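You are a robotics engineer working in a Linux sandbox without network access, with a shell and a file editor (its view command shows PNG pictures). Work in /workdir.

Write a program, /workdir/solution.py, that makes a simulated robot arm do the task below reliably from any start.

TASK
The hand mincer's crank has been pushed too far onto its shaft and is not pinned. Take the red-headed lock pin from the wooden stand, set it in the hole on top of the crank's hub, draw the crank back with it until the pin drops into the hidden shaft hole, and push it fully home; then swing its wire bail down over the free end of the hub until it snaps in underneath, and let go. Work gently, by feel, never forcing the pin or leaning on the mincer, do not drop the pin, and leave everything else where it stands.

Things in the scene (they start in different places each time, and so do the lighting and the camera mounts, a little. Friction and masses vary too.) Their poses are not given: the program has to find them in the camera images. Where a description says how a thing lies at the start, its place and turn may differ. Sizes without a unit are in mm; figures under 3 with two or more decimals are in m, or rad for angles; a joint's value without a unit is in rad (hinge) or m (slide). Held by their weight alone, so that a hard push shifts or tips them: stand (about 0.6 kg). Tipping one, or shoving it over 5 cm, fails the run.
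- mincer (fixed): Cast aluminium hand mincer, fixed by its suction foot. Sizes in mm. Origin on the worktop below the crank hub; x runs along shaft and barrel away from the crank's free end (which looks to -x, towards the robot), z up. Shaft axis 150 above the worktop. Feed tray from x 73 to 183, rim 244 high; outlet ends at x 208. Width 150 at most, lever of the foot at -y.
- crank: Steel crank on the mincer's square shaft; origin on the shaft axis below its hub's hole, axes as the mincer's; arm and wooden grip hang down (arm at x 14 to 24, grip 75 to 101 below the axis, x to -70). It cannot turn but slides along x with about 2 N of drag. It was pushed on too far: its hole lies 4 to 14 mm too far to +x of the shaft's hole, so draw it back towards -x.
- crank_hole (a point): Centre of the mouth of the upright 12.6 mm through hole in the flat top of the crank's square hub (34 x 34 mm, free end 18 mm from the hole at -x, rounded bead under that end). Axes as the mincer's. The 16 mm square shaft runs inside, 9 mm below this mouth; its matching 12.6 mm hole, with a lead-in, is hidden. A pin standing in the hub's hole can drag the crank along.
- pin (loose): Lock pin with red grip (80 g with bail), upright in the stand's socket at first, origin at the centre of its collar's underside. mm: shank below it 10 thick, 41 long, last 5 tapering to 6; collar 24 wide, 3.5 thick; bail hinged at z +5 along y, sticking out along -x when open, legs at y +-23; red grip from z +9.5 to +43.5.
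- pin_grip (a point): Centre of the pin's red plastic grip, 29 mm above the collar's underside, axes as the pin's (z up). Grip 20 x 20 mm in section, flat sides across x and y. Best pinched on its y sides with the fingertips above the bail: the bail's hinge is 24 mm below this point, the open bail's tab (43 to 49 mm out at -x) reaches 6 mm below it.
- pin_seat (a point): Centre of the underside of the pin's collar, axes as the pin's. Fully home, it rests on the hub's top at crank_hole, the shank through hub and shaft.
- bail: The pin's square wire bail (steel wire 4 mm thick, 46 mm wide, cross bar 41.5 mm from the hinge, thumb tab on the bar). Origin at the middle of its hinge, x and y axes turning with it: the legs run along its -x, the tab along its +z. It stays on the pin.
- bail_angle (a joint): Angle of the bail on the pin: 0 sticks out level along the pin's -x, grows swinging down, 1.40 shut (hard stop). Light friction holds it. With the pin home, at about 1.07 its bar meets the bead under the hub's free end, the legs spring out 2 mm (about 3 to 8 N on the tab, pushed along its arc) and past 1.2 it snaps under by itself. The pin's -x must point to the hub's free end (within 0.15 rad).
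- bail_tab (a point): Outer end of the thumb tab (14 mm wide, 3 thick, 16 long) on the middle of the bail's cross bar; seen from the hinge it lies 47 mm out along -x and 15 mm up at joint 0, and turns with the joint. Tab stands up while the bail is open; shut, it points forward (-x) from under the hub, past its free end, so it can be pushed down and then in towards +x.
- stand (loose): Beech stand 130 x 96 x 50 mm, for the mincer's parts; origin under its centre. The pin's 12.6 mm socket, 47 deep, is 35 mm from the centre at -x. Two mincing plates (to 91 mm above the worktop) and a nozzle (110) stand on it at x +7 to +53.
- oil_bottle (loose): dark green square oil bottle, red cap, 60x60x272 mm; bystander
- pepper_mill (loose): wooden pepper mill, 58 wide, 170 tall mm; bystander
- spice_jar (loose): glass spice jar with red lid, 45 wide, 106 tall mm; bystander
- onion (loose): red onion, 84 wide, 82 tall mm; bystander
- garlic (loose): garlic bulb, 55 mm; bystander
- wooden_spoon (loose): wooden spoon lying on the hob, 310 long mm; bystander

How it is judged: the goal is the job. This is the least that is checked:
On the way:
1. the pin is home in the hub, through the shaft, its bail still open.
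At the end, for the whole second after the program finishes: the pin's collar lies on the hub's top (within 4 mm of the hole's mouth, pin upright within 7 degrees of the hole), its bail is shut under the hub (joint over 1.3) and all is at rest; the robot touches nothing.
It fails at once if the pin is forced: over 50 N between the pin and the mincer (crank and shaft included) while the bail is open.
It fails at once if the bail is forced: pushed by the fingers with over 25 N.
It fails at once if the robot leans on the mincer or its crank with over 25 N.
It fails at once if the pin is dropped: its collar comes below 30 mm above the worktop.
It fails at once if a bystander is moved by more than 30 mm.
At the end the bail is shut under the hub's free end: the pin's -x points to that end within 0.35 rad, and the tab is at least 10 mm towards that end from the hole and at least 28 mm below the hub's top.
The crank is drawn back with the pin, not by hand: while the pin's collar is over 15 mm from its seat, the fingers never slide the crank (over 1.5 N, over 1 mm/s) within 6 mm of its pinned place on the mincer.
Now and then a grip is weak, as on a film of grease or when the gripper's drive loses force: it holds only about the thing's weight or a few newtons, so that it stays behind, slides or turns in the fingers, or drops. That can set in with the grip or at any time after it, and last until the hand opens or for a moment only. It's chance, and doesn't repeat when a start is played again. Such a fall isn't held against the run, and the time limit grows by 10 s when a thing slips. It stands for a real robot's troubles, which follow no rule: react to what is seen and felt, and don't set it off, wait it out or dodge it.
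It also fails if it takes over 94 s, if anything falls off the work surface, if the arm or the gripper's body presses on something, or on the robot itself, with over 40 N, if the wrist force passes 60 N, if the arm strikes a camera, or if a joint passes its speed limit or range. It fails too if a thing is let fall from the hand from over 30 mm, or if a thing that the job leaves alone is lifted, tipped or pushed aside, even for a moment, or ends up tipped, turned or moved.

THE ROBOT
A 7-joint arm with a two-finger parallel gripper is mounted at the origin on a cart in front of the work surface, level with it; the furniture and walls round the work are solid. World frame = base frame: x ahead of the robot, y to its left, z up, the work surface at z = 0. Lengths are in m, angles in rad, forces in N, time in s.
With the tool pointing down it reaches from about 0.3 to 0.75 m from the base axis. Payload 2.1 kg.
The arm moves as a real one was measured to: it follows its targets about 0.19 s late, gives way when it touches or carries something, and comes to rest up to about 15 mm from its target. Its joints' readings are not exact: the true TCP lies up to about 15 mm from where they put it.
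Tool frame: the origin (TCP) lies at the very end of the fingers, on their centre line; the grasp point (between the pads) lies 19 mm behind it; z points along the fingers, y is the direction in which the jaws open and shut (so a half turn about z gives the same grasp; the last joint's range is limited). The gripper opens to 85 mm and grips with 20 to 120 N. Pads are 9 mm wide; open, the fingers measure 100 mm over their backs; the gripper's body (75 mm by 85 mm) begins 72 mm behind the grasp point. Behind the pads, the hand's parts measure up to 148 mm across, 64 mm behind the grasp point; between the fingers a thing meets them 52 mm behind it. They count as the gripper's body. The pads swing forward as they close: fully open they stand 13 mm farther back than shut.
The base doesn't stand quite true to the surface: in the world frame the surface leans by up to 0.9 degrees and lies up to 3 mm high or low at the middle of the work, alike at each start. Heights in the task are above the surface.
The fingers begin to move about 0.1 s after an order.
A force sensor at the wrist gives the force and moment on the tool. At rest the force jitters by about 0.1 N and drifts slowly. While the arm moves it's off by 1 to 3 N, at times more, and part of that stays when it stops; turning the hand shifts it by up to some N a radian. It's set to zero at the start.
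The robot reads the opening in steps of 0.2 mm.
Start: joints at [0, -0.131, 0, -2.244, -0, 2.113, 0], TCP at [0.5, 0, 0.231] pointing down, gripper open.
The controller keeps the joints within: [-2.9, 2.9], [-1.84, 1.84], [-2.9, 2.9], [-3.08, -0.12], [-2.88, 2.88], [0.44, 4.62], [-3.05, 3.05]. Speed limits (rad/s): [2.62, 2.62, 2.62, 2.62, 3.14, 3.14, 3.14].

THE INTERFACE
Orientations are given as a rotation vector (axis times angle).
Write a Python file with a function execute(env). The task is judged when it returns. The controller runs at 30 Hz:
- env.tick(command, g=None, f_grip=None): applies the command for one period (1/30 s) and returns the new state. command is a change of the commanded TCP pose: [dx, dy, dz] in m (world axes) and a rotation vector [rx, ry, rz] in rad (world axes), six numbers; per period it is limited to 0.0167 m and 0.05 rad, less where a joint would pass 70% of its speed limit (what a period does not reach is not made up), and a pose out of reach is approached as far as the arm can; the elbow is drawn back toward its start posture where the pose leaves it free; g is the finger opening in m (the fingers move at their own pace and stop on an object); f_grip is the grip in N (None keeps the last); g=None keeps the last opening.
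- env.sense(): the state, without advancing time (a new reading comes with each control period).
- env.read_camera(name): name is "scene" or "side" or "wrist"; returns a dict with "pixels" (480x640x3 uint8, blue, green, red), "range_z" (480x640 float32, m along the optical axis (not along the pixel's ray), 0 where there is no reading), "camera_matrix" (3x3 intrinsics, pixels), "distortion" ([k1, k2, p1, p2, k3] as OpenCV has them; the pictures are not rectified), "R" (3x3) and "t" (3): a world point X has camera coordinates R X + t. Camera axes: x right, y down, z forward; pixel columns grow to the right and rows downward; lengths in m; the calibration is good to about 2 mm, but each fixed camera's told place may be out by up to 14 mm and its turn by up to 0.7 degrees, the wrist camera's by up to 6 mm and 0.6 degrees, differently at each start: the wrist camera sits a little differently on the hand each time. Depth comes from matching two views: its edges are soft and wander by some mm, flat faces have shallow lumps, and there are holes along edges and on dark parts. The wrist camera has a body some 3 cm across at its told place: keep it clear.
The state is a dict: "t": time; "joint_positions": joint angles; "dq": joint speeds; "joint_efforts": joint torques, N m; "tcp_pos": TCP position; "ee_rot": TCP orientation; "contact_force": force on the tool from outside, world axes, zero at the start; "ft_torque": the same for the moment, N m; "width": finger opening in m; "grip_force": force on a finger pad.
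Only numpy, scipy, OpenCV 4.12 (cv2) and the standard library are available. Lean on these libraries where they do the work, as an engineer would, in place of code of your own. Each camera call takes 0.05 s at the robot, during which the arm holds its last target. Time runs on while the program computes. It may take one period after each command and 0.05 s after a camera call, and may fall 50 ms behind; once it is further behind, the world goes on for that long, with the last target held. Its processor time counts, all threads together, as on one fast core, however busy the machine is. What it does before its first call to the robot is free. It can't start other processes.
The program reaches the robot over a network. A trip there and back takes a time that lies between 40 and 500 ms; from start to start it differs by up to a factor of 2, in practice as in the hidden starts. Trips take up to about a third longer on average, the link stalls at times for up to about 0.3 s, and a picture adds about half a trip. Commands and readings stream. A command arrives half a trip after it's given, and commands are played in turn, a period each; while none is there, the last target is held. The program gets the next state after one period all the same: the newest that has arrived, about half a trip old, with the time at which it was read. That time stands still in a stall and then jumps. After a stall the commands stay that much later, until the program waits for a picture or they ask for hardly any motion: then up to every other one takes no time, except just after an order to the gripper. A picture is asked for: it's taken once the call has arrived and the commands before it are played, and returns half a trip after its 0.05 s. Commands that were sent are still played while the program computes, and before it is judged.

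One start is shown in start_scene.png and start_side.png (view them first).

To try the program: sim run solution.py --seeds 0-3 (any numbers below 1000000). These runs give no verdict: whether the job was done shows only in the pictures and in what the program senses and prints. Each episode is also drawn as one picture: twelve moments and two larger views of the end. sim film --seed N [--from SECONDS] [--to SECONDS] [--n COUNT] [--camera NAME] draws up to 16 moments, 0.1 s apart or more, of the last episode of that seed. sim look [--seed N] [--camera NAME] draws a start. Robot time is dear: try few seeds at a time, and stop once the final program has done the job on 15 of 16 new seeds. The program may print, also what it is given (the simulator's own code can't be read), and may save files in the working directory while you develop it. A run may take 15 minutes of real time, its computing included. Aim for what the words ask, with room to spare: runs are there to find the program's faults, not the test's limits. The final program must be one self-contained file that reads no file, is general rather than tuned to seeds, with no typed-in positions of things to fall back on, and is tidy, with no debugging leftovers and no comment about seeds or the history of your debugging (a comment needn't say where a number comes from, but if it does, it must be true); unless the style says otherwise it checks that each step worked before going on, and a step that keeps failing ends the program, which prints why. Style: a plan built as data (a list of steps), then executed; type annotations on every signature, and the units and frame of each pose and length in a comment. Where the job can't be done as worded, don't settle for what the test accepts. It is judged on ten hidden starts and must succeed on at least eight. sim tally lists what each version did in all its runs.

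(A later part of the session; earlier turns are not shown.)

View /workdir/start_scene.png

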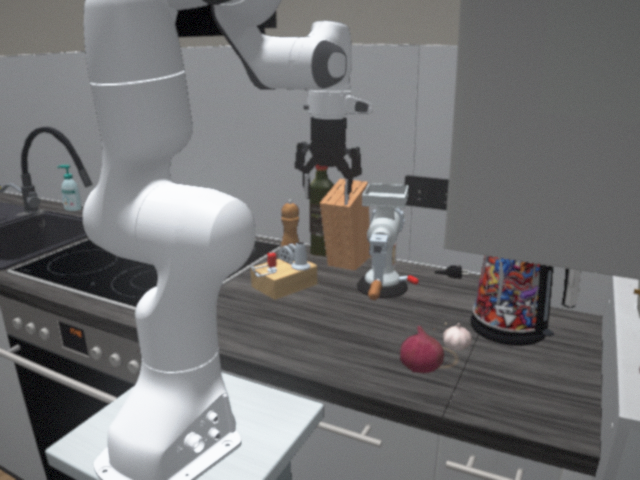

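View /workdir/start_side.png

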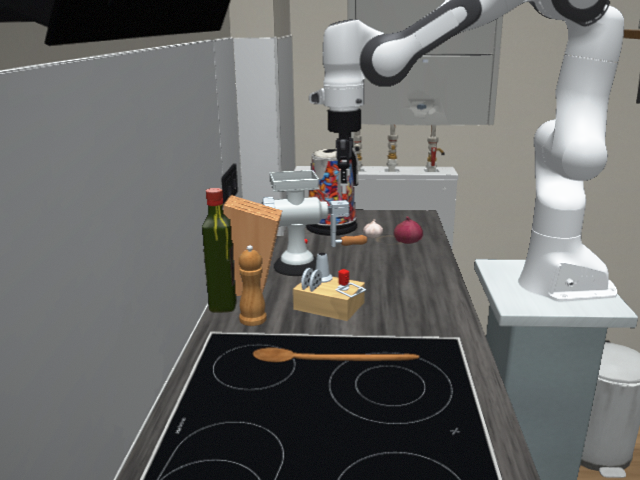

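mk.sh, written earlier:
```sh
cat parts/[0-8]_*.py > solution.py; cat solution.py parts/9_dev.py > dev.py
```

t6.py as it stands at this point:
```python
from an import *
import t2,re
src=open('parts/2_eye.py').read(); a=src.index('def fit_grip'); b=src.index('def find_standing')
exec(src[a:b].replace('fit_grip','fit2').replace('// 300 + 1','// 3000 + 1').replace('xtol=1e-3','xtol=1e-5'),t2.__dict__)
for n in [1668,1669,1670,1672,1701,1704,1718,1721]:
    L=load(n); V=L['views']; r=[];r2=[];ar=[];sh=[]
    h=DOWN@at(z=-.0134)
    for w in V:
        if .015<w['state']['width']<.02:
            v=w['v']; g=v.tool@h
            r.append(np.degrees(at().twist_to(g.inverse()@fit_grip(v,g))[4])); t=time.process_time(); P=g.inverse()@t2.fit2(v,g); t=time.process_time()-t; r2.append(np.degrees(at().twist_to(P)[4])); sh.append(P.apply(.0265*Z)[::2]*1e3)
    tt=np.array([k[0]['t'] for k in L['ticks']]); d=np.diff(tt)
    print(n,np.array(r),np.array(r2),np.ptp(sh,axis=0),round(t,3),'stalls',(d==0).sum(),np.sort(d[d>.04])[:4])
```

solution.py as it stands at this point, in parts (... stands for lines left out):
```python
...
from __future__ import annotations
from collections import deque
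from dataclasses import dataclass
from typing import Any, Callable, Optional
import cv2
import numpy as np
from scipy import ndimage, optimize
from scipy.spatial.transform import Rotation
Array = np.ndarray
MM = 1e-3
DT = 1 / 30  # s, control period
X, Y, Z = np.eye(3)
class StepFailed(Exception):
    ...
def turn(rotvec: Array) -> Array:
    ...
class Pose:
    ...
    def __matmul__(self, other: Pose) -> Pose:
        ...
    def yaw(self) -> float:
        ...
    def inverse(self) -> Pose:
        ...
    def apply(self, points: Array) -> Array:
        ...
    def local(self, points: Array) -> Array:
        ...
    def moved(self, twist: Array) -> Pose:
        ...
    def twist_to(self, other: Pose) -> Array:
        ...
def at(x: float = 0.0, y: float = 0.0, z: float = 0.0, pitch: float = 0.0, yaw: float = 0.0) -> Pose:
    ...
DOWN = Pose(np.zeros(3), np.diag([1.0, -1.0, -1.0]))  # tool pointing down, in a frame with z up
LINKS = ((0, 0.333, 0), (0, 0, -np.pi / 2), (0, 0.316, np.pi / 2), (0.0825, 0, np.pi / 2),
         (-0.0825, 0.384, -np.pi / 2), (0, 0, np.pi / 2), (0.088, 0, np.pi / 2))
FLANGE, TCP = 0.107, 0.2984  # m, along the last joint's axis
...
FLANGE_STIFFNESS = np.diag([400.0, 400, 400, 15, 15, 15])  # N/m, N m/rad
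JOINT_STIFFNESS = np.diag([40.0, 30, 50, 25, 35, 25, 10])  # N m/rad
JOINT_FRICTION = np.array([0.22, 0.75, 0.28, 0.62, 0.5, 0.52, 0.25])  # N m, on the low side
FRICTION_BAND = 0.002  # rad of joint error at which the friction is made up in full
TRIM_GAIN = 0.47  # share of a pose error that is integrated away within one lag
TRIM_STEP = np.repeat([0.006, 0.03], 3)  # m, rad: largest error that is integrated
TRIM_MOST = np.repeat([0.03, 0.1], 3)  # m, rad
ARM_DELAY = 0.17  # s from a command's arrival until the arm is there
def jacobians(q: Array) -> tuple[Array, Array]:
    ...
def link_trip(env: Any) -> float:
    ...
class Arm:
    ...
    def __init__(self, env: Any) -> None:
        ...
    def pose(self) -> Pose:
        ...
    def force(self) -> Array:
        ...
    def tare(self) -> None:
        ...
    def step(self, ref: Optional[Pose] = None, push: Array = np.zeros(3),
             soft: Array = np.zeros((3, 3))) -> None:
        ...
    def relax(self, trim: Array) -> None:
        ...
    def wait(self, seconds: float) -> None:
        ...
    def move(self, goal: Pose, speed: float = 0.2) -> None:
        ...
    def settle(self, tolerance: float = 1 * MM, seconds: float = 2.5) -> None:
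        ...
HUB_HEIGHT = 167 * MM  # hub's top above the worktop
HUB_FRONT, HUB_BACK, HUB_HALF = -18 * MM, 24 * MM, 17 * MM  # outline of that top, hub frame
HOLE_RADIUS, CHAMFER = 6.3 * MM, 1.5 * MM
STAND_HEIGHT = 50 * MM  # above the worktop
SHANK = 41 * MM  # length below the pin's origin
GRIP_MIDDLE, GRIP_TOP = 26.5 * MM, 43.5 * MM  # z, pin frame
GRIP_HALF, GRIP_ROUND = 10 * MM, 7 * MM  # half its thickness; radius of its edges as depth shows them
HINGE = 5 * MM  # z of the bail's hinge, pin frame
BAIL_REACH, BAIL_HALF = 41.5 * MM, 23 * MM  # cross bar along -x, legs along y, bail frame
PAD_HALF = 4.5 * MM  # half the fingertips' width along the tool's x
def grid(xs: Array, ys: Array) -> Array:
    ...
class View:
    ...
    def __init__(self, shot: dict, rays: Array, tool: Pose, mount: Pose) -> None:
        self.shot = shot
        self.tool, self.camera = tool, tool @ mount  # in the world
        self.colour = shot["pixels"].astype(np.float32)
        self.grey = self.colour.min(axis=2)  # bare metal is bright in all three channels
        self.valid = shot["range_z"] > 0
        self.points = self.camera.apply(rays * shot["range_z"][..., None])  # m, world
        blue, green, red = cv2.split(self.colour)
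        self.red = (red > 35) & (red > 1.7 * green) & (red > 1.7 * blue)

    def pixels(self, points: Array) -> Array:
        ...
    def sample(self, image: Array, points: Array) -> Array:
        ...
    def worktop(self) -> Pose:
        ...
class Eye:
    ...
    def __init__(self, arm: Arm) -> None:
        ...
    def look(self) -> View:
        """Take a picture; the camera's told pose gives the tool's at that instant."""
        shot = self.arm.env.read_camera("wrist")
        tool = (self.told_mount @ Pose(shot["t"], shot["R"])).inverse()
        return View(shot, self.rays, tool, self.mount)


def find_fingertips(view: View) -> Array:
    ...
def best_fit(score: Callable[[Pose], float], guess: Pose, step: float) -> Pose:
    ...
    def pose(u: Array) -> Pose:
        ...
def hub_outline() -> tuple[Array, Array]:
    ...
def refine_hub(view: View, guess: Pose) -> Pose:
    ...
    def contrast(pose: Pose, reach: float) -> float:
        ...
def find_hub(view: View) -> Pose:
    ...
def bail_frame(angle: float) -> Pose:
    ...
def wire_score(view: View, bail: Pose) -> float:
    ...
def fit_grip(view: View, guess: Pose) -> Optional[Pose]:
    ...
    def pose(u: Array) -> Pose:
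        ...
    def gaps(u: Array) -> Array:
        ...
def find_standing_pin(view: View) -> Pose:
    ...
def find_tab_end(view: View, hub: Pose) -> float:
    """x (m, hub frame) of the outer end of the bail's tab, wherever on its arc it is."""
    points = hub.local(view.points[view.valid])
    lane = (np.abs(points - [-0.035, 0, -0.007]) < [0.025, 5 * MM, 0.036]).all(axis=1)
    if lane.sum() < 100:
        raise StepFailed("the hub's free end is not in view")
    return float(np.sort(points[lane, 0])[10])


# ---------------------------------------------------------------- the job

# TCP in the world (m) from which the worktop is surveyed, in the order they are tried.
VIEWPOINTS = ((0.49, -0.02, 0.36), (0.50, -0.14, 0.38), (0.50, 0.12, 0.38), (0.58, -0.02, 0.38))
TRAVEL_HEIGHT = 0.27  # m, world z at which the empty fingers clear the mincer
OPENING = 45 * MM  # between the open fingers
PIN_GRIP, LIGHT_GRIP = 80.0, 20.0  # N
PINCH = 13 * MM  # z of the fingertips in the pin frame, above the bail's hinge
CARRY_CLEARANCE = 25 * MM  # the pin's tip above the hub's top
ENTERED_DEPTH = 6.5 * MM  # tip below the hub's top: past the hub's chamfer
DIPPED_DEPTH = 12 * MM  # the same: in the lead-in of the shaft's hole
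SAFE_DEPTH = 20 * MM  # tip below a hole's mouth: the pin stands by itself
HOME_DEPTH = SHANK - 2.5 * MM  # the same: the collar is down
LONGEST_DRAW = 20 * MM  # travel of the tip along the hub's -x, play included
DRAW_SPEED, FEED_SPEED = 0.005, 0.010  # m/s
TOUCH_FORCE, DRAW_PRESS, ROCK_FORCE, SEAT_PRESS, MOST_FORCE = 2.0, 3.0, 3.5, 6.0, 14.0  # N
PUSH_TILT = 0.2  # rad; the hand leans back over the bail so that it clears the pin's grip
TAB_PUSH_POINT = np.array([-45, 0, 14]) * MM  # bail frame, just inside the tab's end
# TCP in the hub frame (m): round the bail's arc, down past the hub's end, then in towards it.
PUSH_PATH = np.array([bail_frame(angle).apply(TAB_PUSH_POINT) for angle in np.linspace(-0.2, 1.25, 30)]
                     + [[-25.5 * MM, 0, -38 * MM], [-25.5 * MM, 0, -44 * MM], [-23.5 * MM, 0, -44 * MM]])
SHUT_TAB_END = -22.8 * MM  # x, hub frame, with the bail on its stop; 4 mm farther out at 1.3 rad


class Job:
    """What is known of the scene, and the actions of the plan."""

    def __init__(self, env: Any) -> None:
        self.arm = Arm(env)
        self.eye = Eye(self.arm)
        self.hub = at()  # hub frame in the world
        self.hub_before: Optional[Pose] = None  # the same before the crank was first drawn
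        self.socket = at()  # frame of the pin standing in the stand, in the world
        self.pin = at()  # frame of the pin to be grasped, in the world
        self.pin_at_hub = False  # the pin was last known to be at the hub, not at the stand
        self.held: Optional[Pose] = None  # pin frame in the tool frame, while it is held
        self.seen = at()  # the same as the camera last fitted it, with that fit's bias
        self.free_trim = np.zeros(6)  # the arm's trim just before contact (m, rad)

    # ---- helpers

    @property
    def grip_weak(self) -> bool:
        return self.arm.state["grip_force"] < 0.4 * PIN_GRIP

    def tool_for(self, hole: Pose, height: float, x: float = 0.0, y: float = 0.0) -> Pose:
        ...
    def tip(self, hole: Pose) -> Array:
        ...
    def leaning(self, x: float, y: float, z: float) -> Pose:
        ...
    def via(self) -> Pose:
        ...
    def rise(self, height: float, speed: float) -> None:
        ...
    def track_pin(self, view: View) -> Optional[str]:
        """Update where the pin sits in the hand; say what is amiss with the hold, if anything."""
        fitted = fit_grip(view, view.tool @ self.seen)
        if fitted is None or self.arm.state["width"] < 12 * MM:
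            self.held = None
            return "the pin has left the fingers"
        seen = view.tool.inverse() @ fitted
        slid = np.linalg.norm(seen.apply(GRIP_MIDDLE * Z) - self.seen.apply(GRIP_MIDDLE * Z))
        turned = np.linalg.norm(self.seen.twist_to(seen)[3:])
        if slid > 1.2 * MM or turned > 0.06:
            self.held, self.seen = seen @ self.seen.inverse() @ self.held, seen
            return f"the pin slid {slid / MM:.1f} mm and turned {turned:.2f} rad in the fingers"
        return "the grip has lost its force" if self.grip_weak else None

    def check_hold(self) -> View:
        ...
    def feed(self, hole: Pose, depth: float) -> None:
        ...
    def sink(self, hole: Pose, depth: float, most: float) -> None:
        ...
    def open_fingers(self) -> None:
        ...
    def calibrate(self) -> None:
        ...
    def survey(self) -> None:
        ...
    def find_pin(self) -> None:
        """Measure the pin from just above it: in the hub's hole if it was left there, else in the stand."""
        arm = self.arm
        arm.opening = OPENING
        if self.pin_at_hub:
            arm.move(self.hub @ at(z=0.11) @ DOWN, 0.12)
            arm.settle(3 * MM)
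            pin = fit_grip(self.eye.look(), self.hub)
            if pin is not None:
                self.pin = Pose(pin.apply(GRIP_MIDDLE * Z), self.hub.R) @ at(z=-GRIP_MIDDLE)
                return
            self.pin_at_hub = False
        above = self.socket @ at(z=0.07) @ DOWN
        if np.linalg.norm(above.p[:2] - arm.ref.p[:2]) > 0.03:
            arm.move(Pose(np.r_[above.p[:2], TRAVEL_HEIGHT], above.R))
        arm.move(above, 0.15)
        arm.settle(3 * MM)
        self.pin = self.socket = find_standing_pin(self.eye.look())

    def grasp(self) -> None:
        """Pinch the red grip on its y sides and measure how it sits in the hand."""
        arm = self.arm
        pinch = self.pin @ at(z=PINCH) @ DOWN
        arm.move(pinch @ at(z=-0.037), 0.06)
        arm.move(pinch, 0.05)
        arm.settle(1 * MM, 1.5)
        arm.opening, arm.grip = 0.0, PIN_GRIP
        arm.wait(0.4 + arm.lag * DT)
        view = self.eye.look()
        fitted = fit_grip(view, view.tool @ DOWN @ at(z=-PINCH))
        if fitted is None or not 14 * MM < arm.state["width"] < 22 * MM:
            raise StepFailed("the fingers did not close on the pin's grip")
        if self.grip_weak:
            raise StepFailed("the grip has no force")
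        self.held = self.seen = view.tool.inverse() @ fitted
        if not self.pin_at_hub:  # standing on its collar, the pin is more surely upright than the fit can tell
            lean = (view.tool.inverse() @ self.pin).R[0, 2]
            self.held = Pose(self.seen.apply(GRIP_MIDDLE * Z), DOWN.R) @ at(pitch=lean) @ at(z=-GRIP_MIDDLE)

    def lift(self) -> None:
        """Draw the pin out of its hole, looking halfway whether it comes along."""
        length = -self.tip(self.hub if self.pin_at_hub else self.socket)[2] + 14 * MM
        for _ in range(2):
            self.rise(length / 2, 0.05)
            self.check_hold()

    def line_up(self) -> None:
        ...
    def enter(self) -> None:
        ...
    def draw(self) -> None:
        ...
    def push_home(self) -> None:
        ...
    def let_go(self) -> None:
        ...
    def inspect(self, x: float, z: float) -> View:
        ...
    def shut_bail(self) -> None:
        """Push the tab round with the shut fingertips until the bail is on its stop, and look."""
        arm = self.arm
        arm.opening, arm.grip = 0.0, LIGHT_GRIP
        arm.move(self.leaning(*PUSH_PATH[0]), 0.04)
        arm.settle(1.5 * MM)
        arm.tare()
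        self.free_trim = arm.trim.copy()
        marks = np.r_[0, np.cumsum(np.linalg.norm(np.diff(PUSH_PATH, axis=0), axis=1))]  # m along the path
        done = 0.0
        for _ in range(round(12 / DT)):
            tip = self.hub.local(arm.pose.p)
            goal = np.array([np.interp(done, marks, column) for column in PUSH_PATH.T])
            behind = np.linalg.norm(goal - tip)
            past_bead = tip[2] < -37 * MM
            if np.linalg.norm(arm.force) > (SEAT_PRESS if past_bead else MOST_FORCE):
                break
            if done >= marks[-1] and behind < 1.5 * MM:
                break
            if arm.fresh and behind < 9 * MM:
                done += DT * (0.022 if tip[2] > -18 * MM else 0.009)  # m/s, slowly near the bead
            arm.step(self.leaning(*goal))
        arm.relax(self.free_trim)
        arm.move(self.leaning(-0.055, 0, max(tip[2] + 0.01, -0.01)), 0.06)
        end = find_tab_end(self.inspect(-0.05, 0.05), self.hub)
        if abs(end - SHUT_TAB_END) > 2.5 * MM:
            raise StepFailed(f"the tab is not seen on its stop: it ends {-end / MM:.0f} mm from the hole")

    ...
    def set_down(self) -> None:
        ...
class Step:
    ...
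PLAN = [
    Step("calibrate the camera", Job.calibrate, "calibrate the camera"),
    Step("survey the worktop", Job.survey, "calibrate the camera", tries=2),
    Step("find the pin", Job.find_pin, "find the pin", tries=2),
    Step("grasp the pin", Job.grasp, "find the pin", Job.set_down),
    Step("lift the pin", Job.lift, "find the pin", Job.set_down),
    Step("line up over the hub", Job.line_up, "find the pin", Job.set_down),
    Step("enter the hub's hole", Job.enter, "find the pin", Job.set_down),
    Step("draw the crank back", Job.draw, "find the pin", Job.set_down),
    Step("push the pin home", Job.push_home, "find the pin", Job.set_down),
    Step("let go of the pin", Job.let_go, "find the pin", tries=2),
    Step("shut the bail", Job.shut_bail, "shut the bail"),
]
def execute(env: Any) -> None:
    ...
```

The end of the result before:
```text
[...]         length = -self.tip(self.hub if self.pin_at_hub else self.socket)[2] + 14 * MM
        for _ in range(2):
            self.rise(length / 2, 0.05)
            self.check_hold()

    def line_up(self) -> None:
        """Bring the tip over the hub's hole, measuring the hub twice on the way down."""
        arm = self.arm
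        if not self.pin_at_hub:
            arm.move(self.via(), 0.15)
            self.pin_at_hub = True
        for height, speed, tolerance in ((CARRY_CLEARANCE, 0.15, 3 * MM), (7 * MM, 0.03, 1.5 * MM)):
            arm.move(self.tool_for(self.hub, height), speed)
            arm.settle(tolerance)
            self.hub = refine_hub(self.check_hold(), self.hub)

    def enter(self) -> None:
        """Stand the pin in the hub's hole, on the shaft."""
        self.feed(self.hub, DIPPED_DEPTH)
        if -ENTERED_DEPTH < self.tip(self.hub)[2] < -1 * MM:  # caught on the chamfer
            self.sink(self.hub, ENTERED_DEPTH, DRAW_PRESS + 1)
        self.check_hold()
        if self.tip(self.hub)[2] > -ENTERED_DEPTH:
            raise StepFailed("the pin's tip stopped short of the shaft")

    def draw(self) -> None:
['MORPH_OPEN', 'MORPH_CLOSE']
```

```bash
cd /workdir; python3 - <<'E'
def rep(s,a,b):
    assert s.count(a)==1,(s.count(a),a); return s.replace(a,b)
p='parts/3_job.py'; s=open(p).read()
s=rep(s,'''        fitted = fit_grip(view, view.tool @ self.seen)
        if fitted is None or self.arm.state["width"] < 12 * MM:
            self.held = None
            return "the pin has left the fingers"
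''','''        if self.arm.state["width"] < 12 * MM:
            self.held = None
            return "the pin has left the fingers"
        fitted = fit_grip(view, view.tool @ self.seen)
        if fitted is None:
            return "the pin's grip is not seen between the fingers"
''')
s=rep(s,"    def grip_weak(self) -> bool:\n","    def grip_weak(self) -> bool:\n        \"\"\"The pads press with much less than was ordered.\"\"\"\n")
s=rep(s,"in the hub's hole if it was left there","in the hub if it was left there")
s=rep(s,"        pinch = self.pin @ at(z=PINCH) @ DOWN\n","        pinch = self.pin @ at(z=PINCH) @ DOWN  # TCP in the world\n")
s=rep(s,"        above = self.socket @ at(z=0.07) @ DOWN\n","        above = self.socket @ at(z=0.07) @ DOWN  # TCP in the world\n")
s=rep(s,"[2] + 14 * MM\n","[2] + 14 * MM  # m, up\n")
s=rep(s,"            goal = np.array([np.interp(done, marks, column) for column in PUSH_PATH.T])\n","            goal = np.array([np.interp(done, marks, column) for column in PUSH_PATH.T])  # m, hub frame\n")
open(p,'w').write(s)
p='parts/2_eye.py'; s=open(p).read()
s=rep(s,"""        tool = (self.told_mount""","""        self.arm.state = self.arm.env.sense()
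        tool = (self.told_mount""")
s=rep(s,"""        self.colour = shot["pixels"].astype(np.float32)
        self.grey = self.colour.min""","""        colour = shot["pixels"].astype(np.float32)
        self.grey = colour.min""")
s=rep(s,"cv2.split(self.colour)","cv2.split(colour)")
open(p,'w').write(s)
E
sh mk.sh; awk 'length>120' solution.py; sim run solution.py --seeds 100-107
```

```text
seed 100: ran (44.51 s, 0.95 s of it while the program computed)
  peaks (forces smoothed over 0.04 s; joint_speed as a share of its limit): {'wrist_N': 7.69, 'joint_speed': 0.35}
  printed:
    9.4 s: could not grasp the pin: the grip has no force
    43.0 s: done, the pin is seen home and its bail shut
seed 101: ran (43.03 s, 1.07 s of it while the program computed)
  peaks (forces smoothed over 0.04 s; joint_speed as a share of its limit): {'wrist_N': 7.59, 'joint_speed': 0.32}
  printed:
    41.5 s: done, the pin is seen home and its bail shut
seed 102: ran (39.75 s, 0.82 s of it while the program computed)
  peaks (forces smoothed over 0.04 s; joint_speed as a share of its limit): {'wrist_N': 6.68, 'joint_speed': 0.32}
  printed:
    38.4 s: done, the pin is seen home and its bail shut
seed 103: ran (39.26 s, 0.85 s of it while the program computed)
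  peaks (forces smoothed over 0.04 s; joint_speed as a share of its limit): {'wrist_N': 6.57, 'joint_speed': 0.28}
  printed:
    37.8 s: done, the pin is seen home and its bail shut
seed 104: ran (73.5 s, 1.53 s of it while the program computed)
  peaks (forces smoothed over 0.04 s; joint_speed as a share of its limit): {'wrist_N': 6.74, 'joint_speed': 0.34}
  printed:
    10.8 s: could not lift the pin: the pin slid 3.1 mm and turned 0.03 rad in the fingers
    27.4 s: could not line up over the hub: the pin slid 2.4 mm and turned 0.07 rad in the fingers
    72.0 s: done, the pin is seen home and its bail shut
seed 105: ran (40.72 s, 1.72 s of it while the program computed)
  peaks (forces smoothed over 0.04 s; joint_speed as a share of its limit): {'wrist_N': 7.94, 'joint_speed': 0.38}
  printed:
    39.2 s: done, the pin is seen home and its bail shut
seed 106: ran (40.33 s, 0.92 s of it while the program computed)
  peaks (forces smoothed over 0.04 s; joint_speed as a share of its limit): {'wrist_N': 6.31, 'joint_speed': 0.42}
  printed:
    38.9 s: done, the pin is seen home and its bail shut
seed 107: ran (70.66 s, 1.47 s of it while the program computed)
  peaks (forces smoothed over 0.04 s; joint_speed as a share of its limit): {'wrist_N': 7.46, 'joint_speed': 0.35}
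  printed:
    14.2 s: could not line up over the hub: the pin slid 2.0 mm and turned 0.06 rad in the fingers
    32.1 s: could not lift the pin: the grip has lost its force
    69.2 s: done, the pin is seen home and its bail shut
seed 100 drawn, picture: /workdir/pics/film_46_100.png
seed 101 drawn, picture: /workdir/pics/film_46_101.png
seed 102 drawn, picture: /workdir/pics/film_46_102.png
seed 103 drawn, picture: /workdir/pics/film_46_103.png
seed 104 drawn, picture: /workdir/pics/film_46_104.png
seed 105 drawn, picture: /workdir/pics/film_46_105.png
seed 106 drawn, picture: /workdir/pics/film_46_106.png
seed 107 drawn, picture: /workdir/pics/film_46_107.png
8 run
```

```bash
cd /workdir; sim run solution.py --seeds 108-115 | grep -v drawn; python3 - <<'E'
import cv2,glob,numpy as np
ims=[]
for s in range(100,116):
    f=sorted(glob.glob(f'pics/film_*_{s}.png'))[-1]; im=cv2.imread(f)[675:,:600]
    c=cv2.resize(im[150:340,190:380],(400,400),interpolation=cv2.INTER_CUBIC); cv2.putText(c,str(s),(5,20),0,.7,(0,255,255),2); ims.append(c)
cv2.imwrite('a.png',np.vstack([np.hstack(ims[i:i+4]) for i in range(0,16,4)]))
E
```

View /workdir/a.png

View /workdir/pics/film_46_104.png

```text
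seed 108: ran (82.93 s, 1.37 s of it while the program computed)
  peaks (forces smoothed over 0.04 s; joint_speed as a share of its limit): {'wrist_N': 6.66, 'joint_speed': 0.31}
  printed:
    29.0 s: could not push the pin home: the pin stuck 27 mm short of home
    46.4 s: could not grasp the pin: the grip has no force
    81.5 s: done, the pin is seen home and its bail shut
seed 109: ran (39.08 s, 1.05 s of it while the program computed)
  peaks (forces smoothed over 0.04 s; joint_speed as a share of its limit): {'wrist_N': 6.46, 'joint_speed': 0.32}
  printed:
    37.6 s: done, the pin is seen home and its bail shut
seed 110: ran (39.98 s, 1.02 s of it while the program computed)
  peaks (forces smoothed over 0.04 s; joint_speed as a share of its limit): {'wrist_N': 7.83, 'joint_speed': 0.34}
  printed:
    38.5 s: done, the pin is seen home and its bail shut
seed 111: ran (41.72 s, 1.08 s of it while the program computed)
  peaks (forces smoothed over 0.04 s; joint_speed as a share of its limit): {'wrist_N': 6.89, 'joint_speed': 0.32}
  printed:
    40.2 s: done, the pin is seen home and its bail shut
seed 112: ran (38.43 s, 1.07 s of it while the program computed)
  peaks (forces smoothed over 0.04 s; joint_speed as a share of its limit): {'wrist_N': 7.37, 'joint_speed': 0.3}
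  printed:
    37.1 s: done, the pin is seen home and its bail shut
seed 113: ran (40.6 s, 0.82 s of it while the program computed)
  peaks (forces smoothed over 0.04 s; joint_speed as a share of its limit): {'wrist_N': 7.49, 'joint_speed': 0.29}
  printed:
    39.1 s: done, the pin is seen home and its bail shut
seed 114: ran (40.12 s, 0.88 s of it while the program computed)
  peaks (forces smoothed over 0.04 s; joint_speed as a share of its limit): {'wrist_N': 7.08, 'joint_speed': 0.4}
  printed:
    38.6 s: done, the pin is seen home and its bail shut
seed 115: ran (39.61 s, 0.82 s of it while the program computed)
  peaks (forces smoothed over 0.04 s; joint_speed as a share of its limit): {'wrist_N': 7.63, 'joint_speed': 0.39}
  printed:
    38.2 s: done, the pin is seen home and its bail shut
8 run
```

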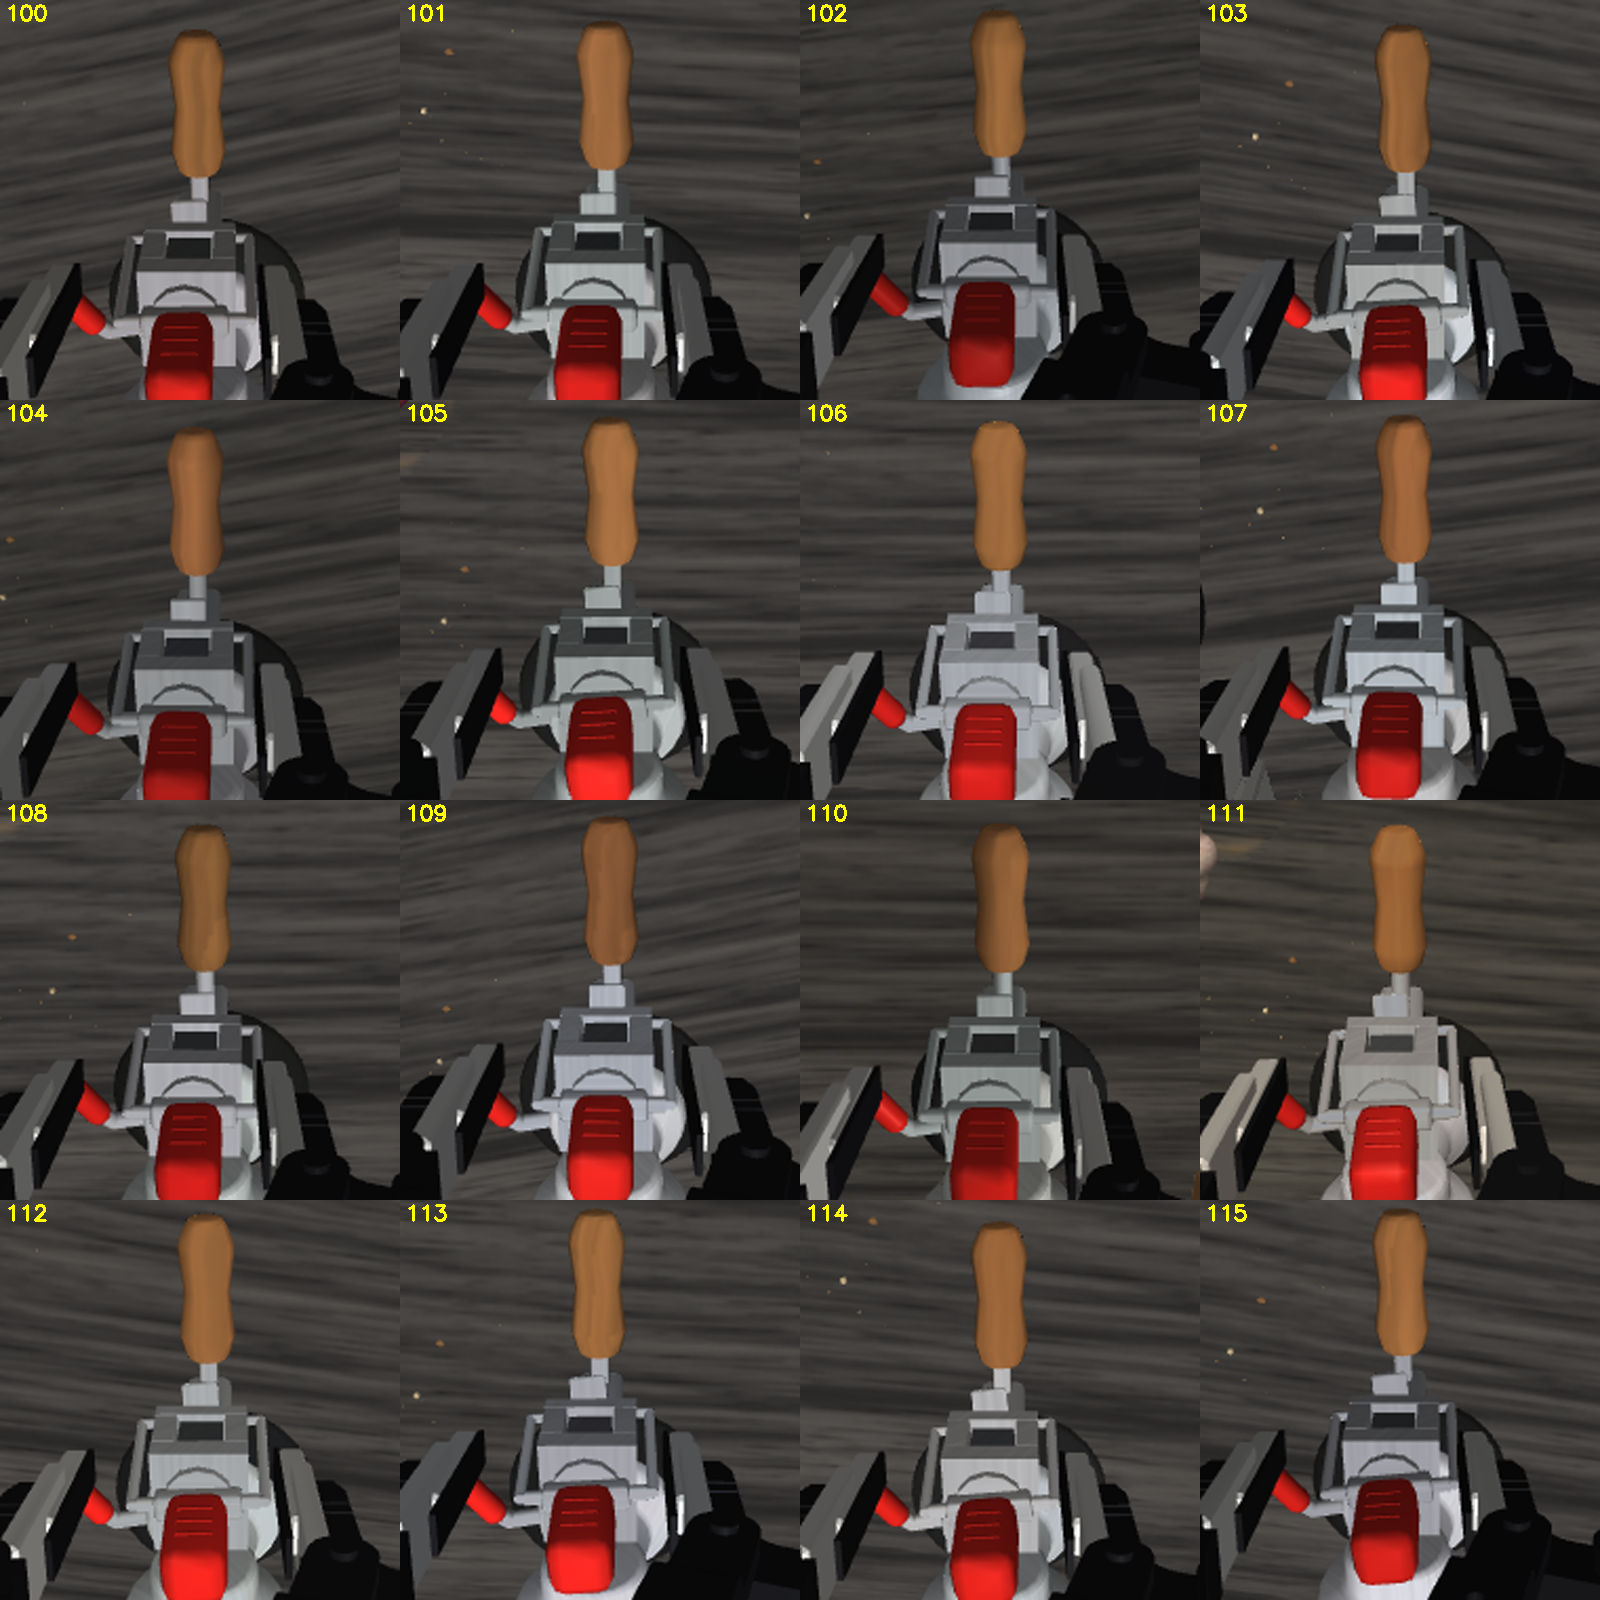

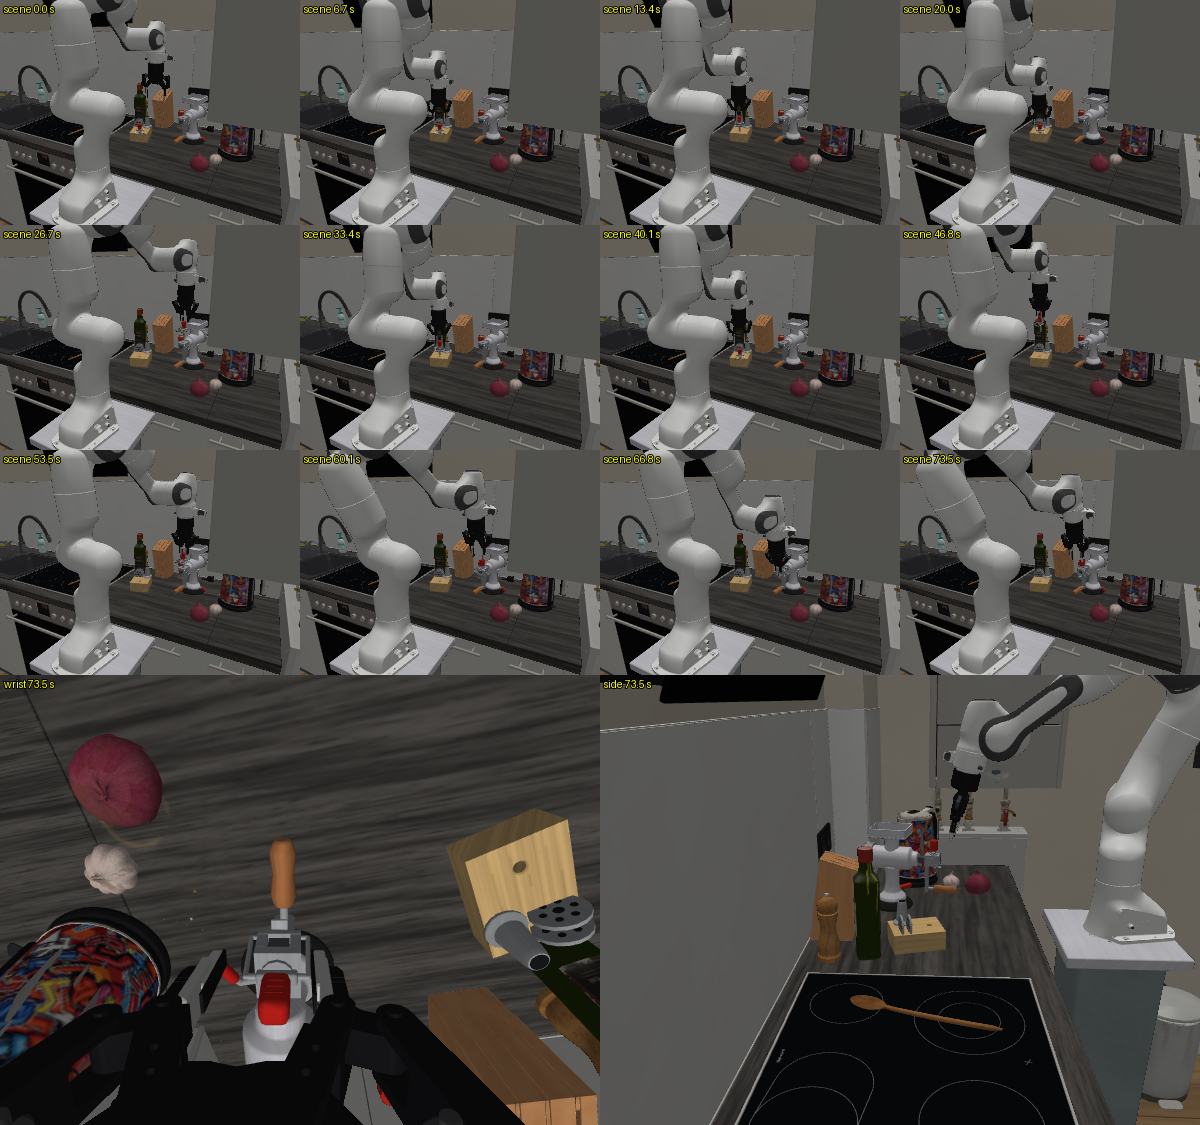

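```bash
cd /workdir; sim film --seed 108 --from 18.5 --to 30 --n 12 --camera wrist; sim tally | tail -20; grep -n -i -E "seed|debug|pickle|open\(" solution.py; wc -l solution.py
```

```text
picture: /workdir/pics/part_1_108.png
versions 1-5: 19 runs
version 6, dev.py: 8 runs, on seeds 11-18; peak wrist force 7 N, highest fall 0 mm, largest shift of a thing to be left alone 1 mm
version 7, fA.py: 1 runs, on seeds 3; peak wrist force 8 N, highest fall 0 mm, largest shift of a thing to be left alone 1 mm
version 8, fB.py: 1 runs, on seeds 3; peak wrist force 4 N, highest fall 185 mm, largest shift of a thing to be left alone 0 mm
version 9, fC.py: 1 runs, on seeds 3; peak wrist force 7 N, highest fall 0 mm, largest shift of a thing to be left alone 0 mm
version 10, fD.py: 1 runs, on seeds 3; peak wrist force 4 N, highest fall 164 mm, largest shift of a thing to be left alone 0 mm
version 11, fE.py: 1 runs, on seeds 7; peak wrist force 6 N, highest fall 0 mm, largest shift of a thing to be left alone 0 mm
version 12, fF.py: 1 runs, on seeds 8; peak wrist force 13 N, highest fall 0 mm, largest shift of a thing to be left alone 0 mm
version 13, fG.py: 2 runs, on seeds 7-8; peak wrist force 7 N, highest fall 0 mm, largest shift of a thing to be left alone 0 mm
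version 14, fF.py: 1 runs, on seeds 8; peak wrist force 8 N, highest fall 0 mm, largest shift of a thing to be left alone 0 mm
version 15, fH.py: 1 runs, on seeds 8; peak wrist force 8 N, highest fall 0 mm, largest shift of a thing to be left alone 0 mm
version 16, fI.py: 1 runs, on seeds 8; peak wrist force 11 N, highest fall 0 mm, largest shift of a thing to be left alone 0 mm
version 17, solution.py as it stands: 16 runs, on seeds 100-115; peak wrist force 8 N, highest fall 0 mm, largest shift of a thing to be left alone 2 mm
866 solution.py
```

View /workdir/pics/part_1_108.png

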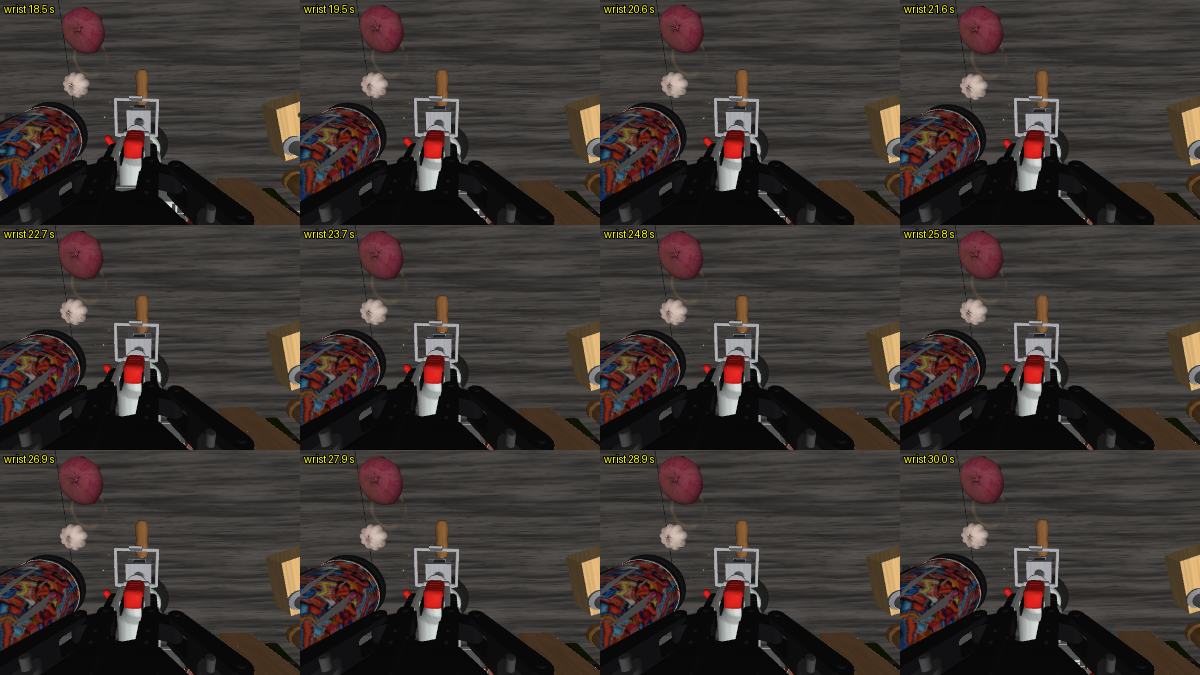

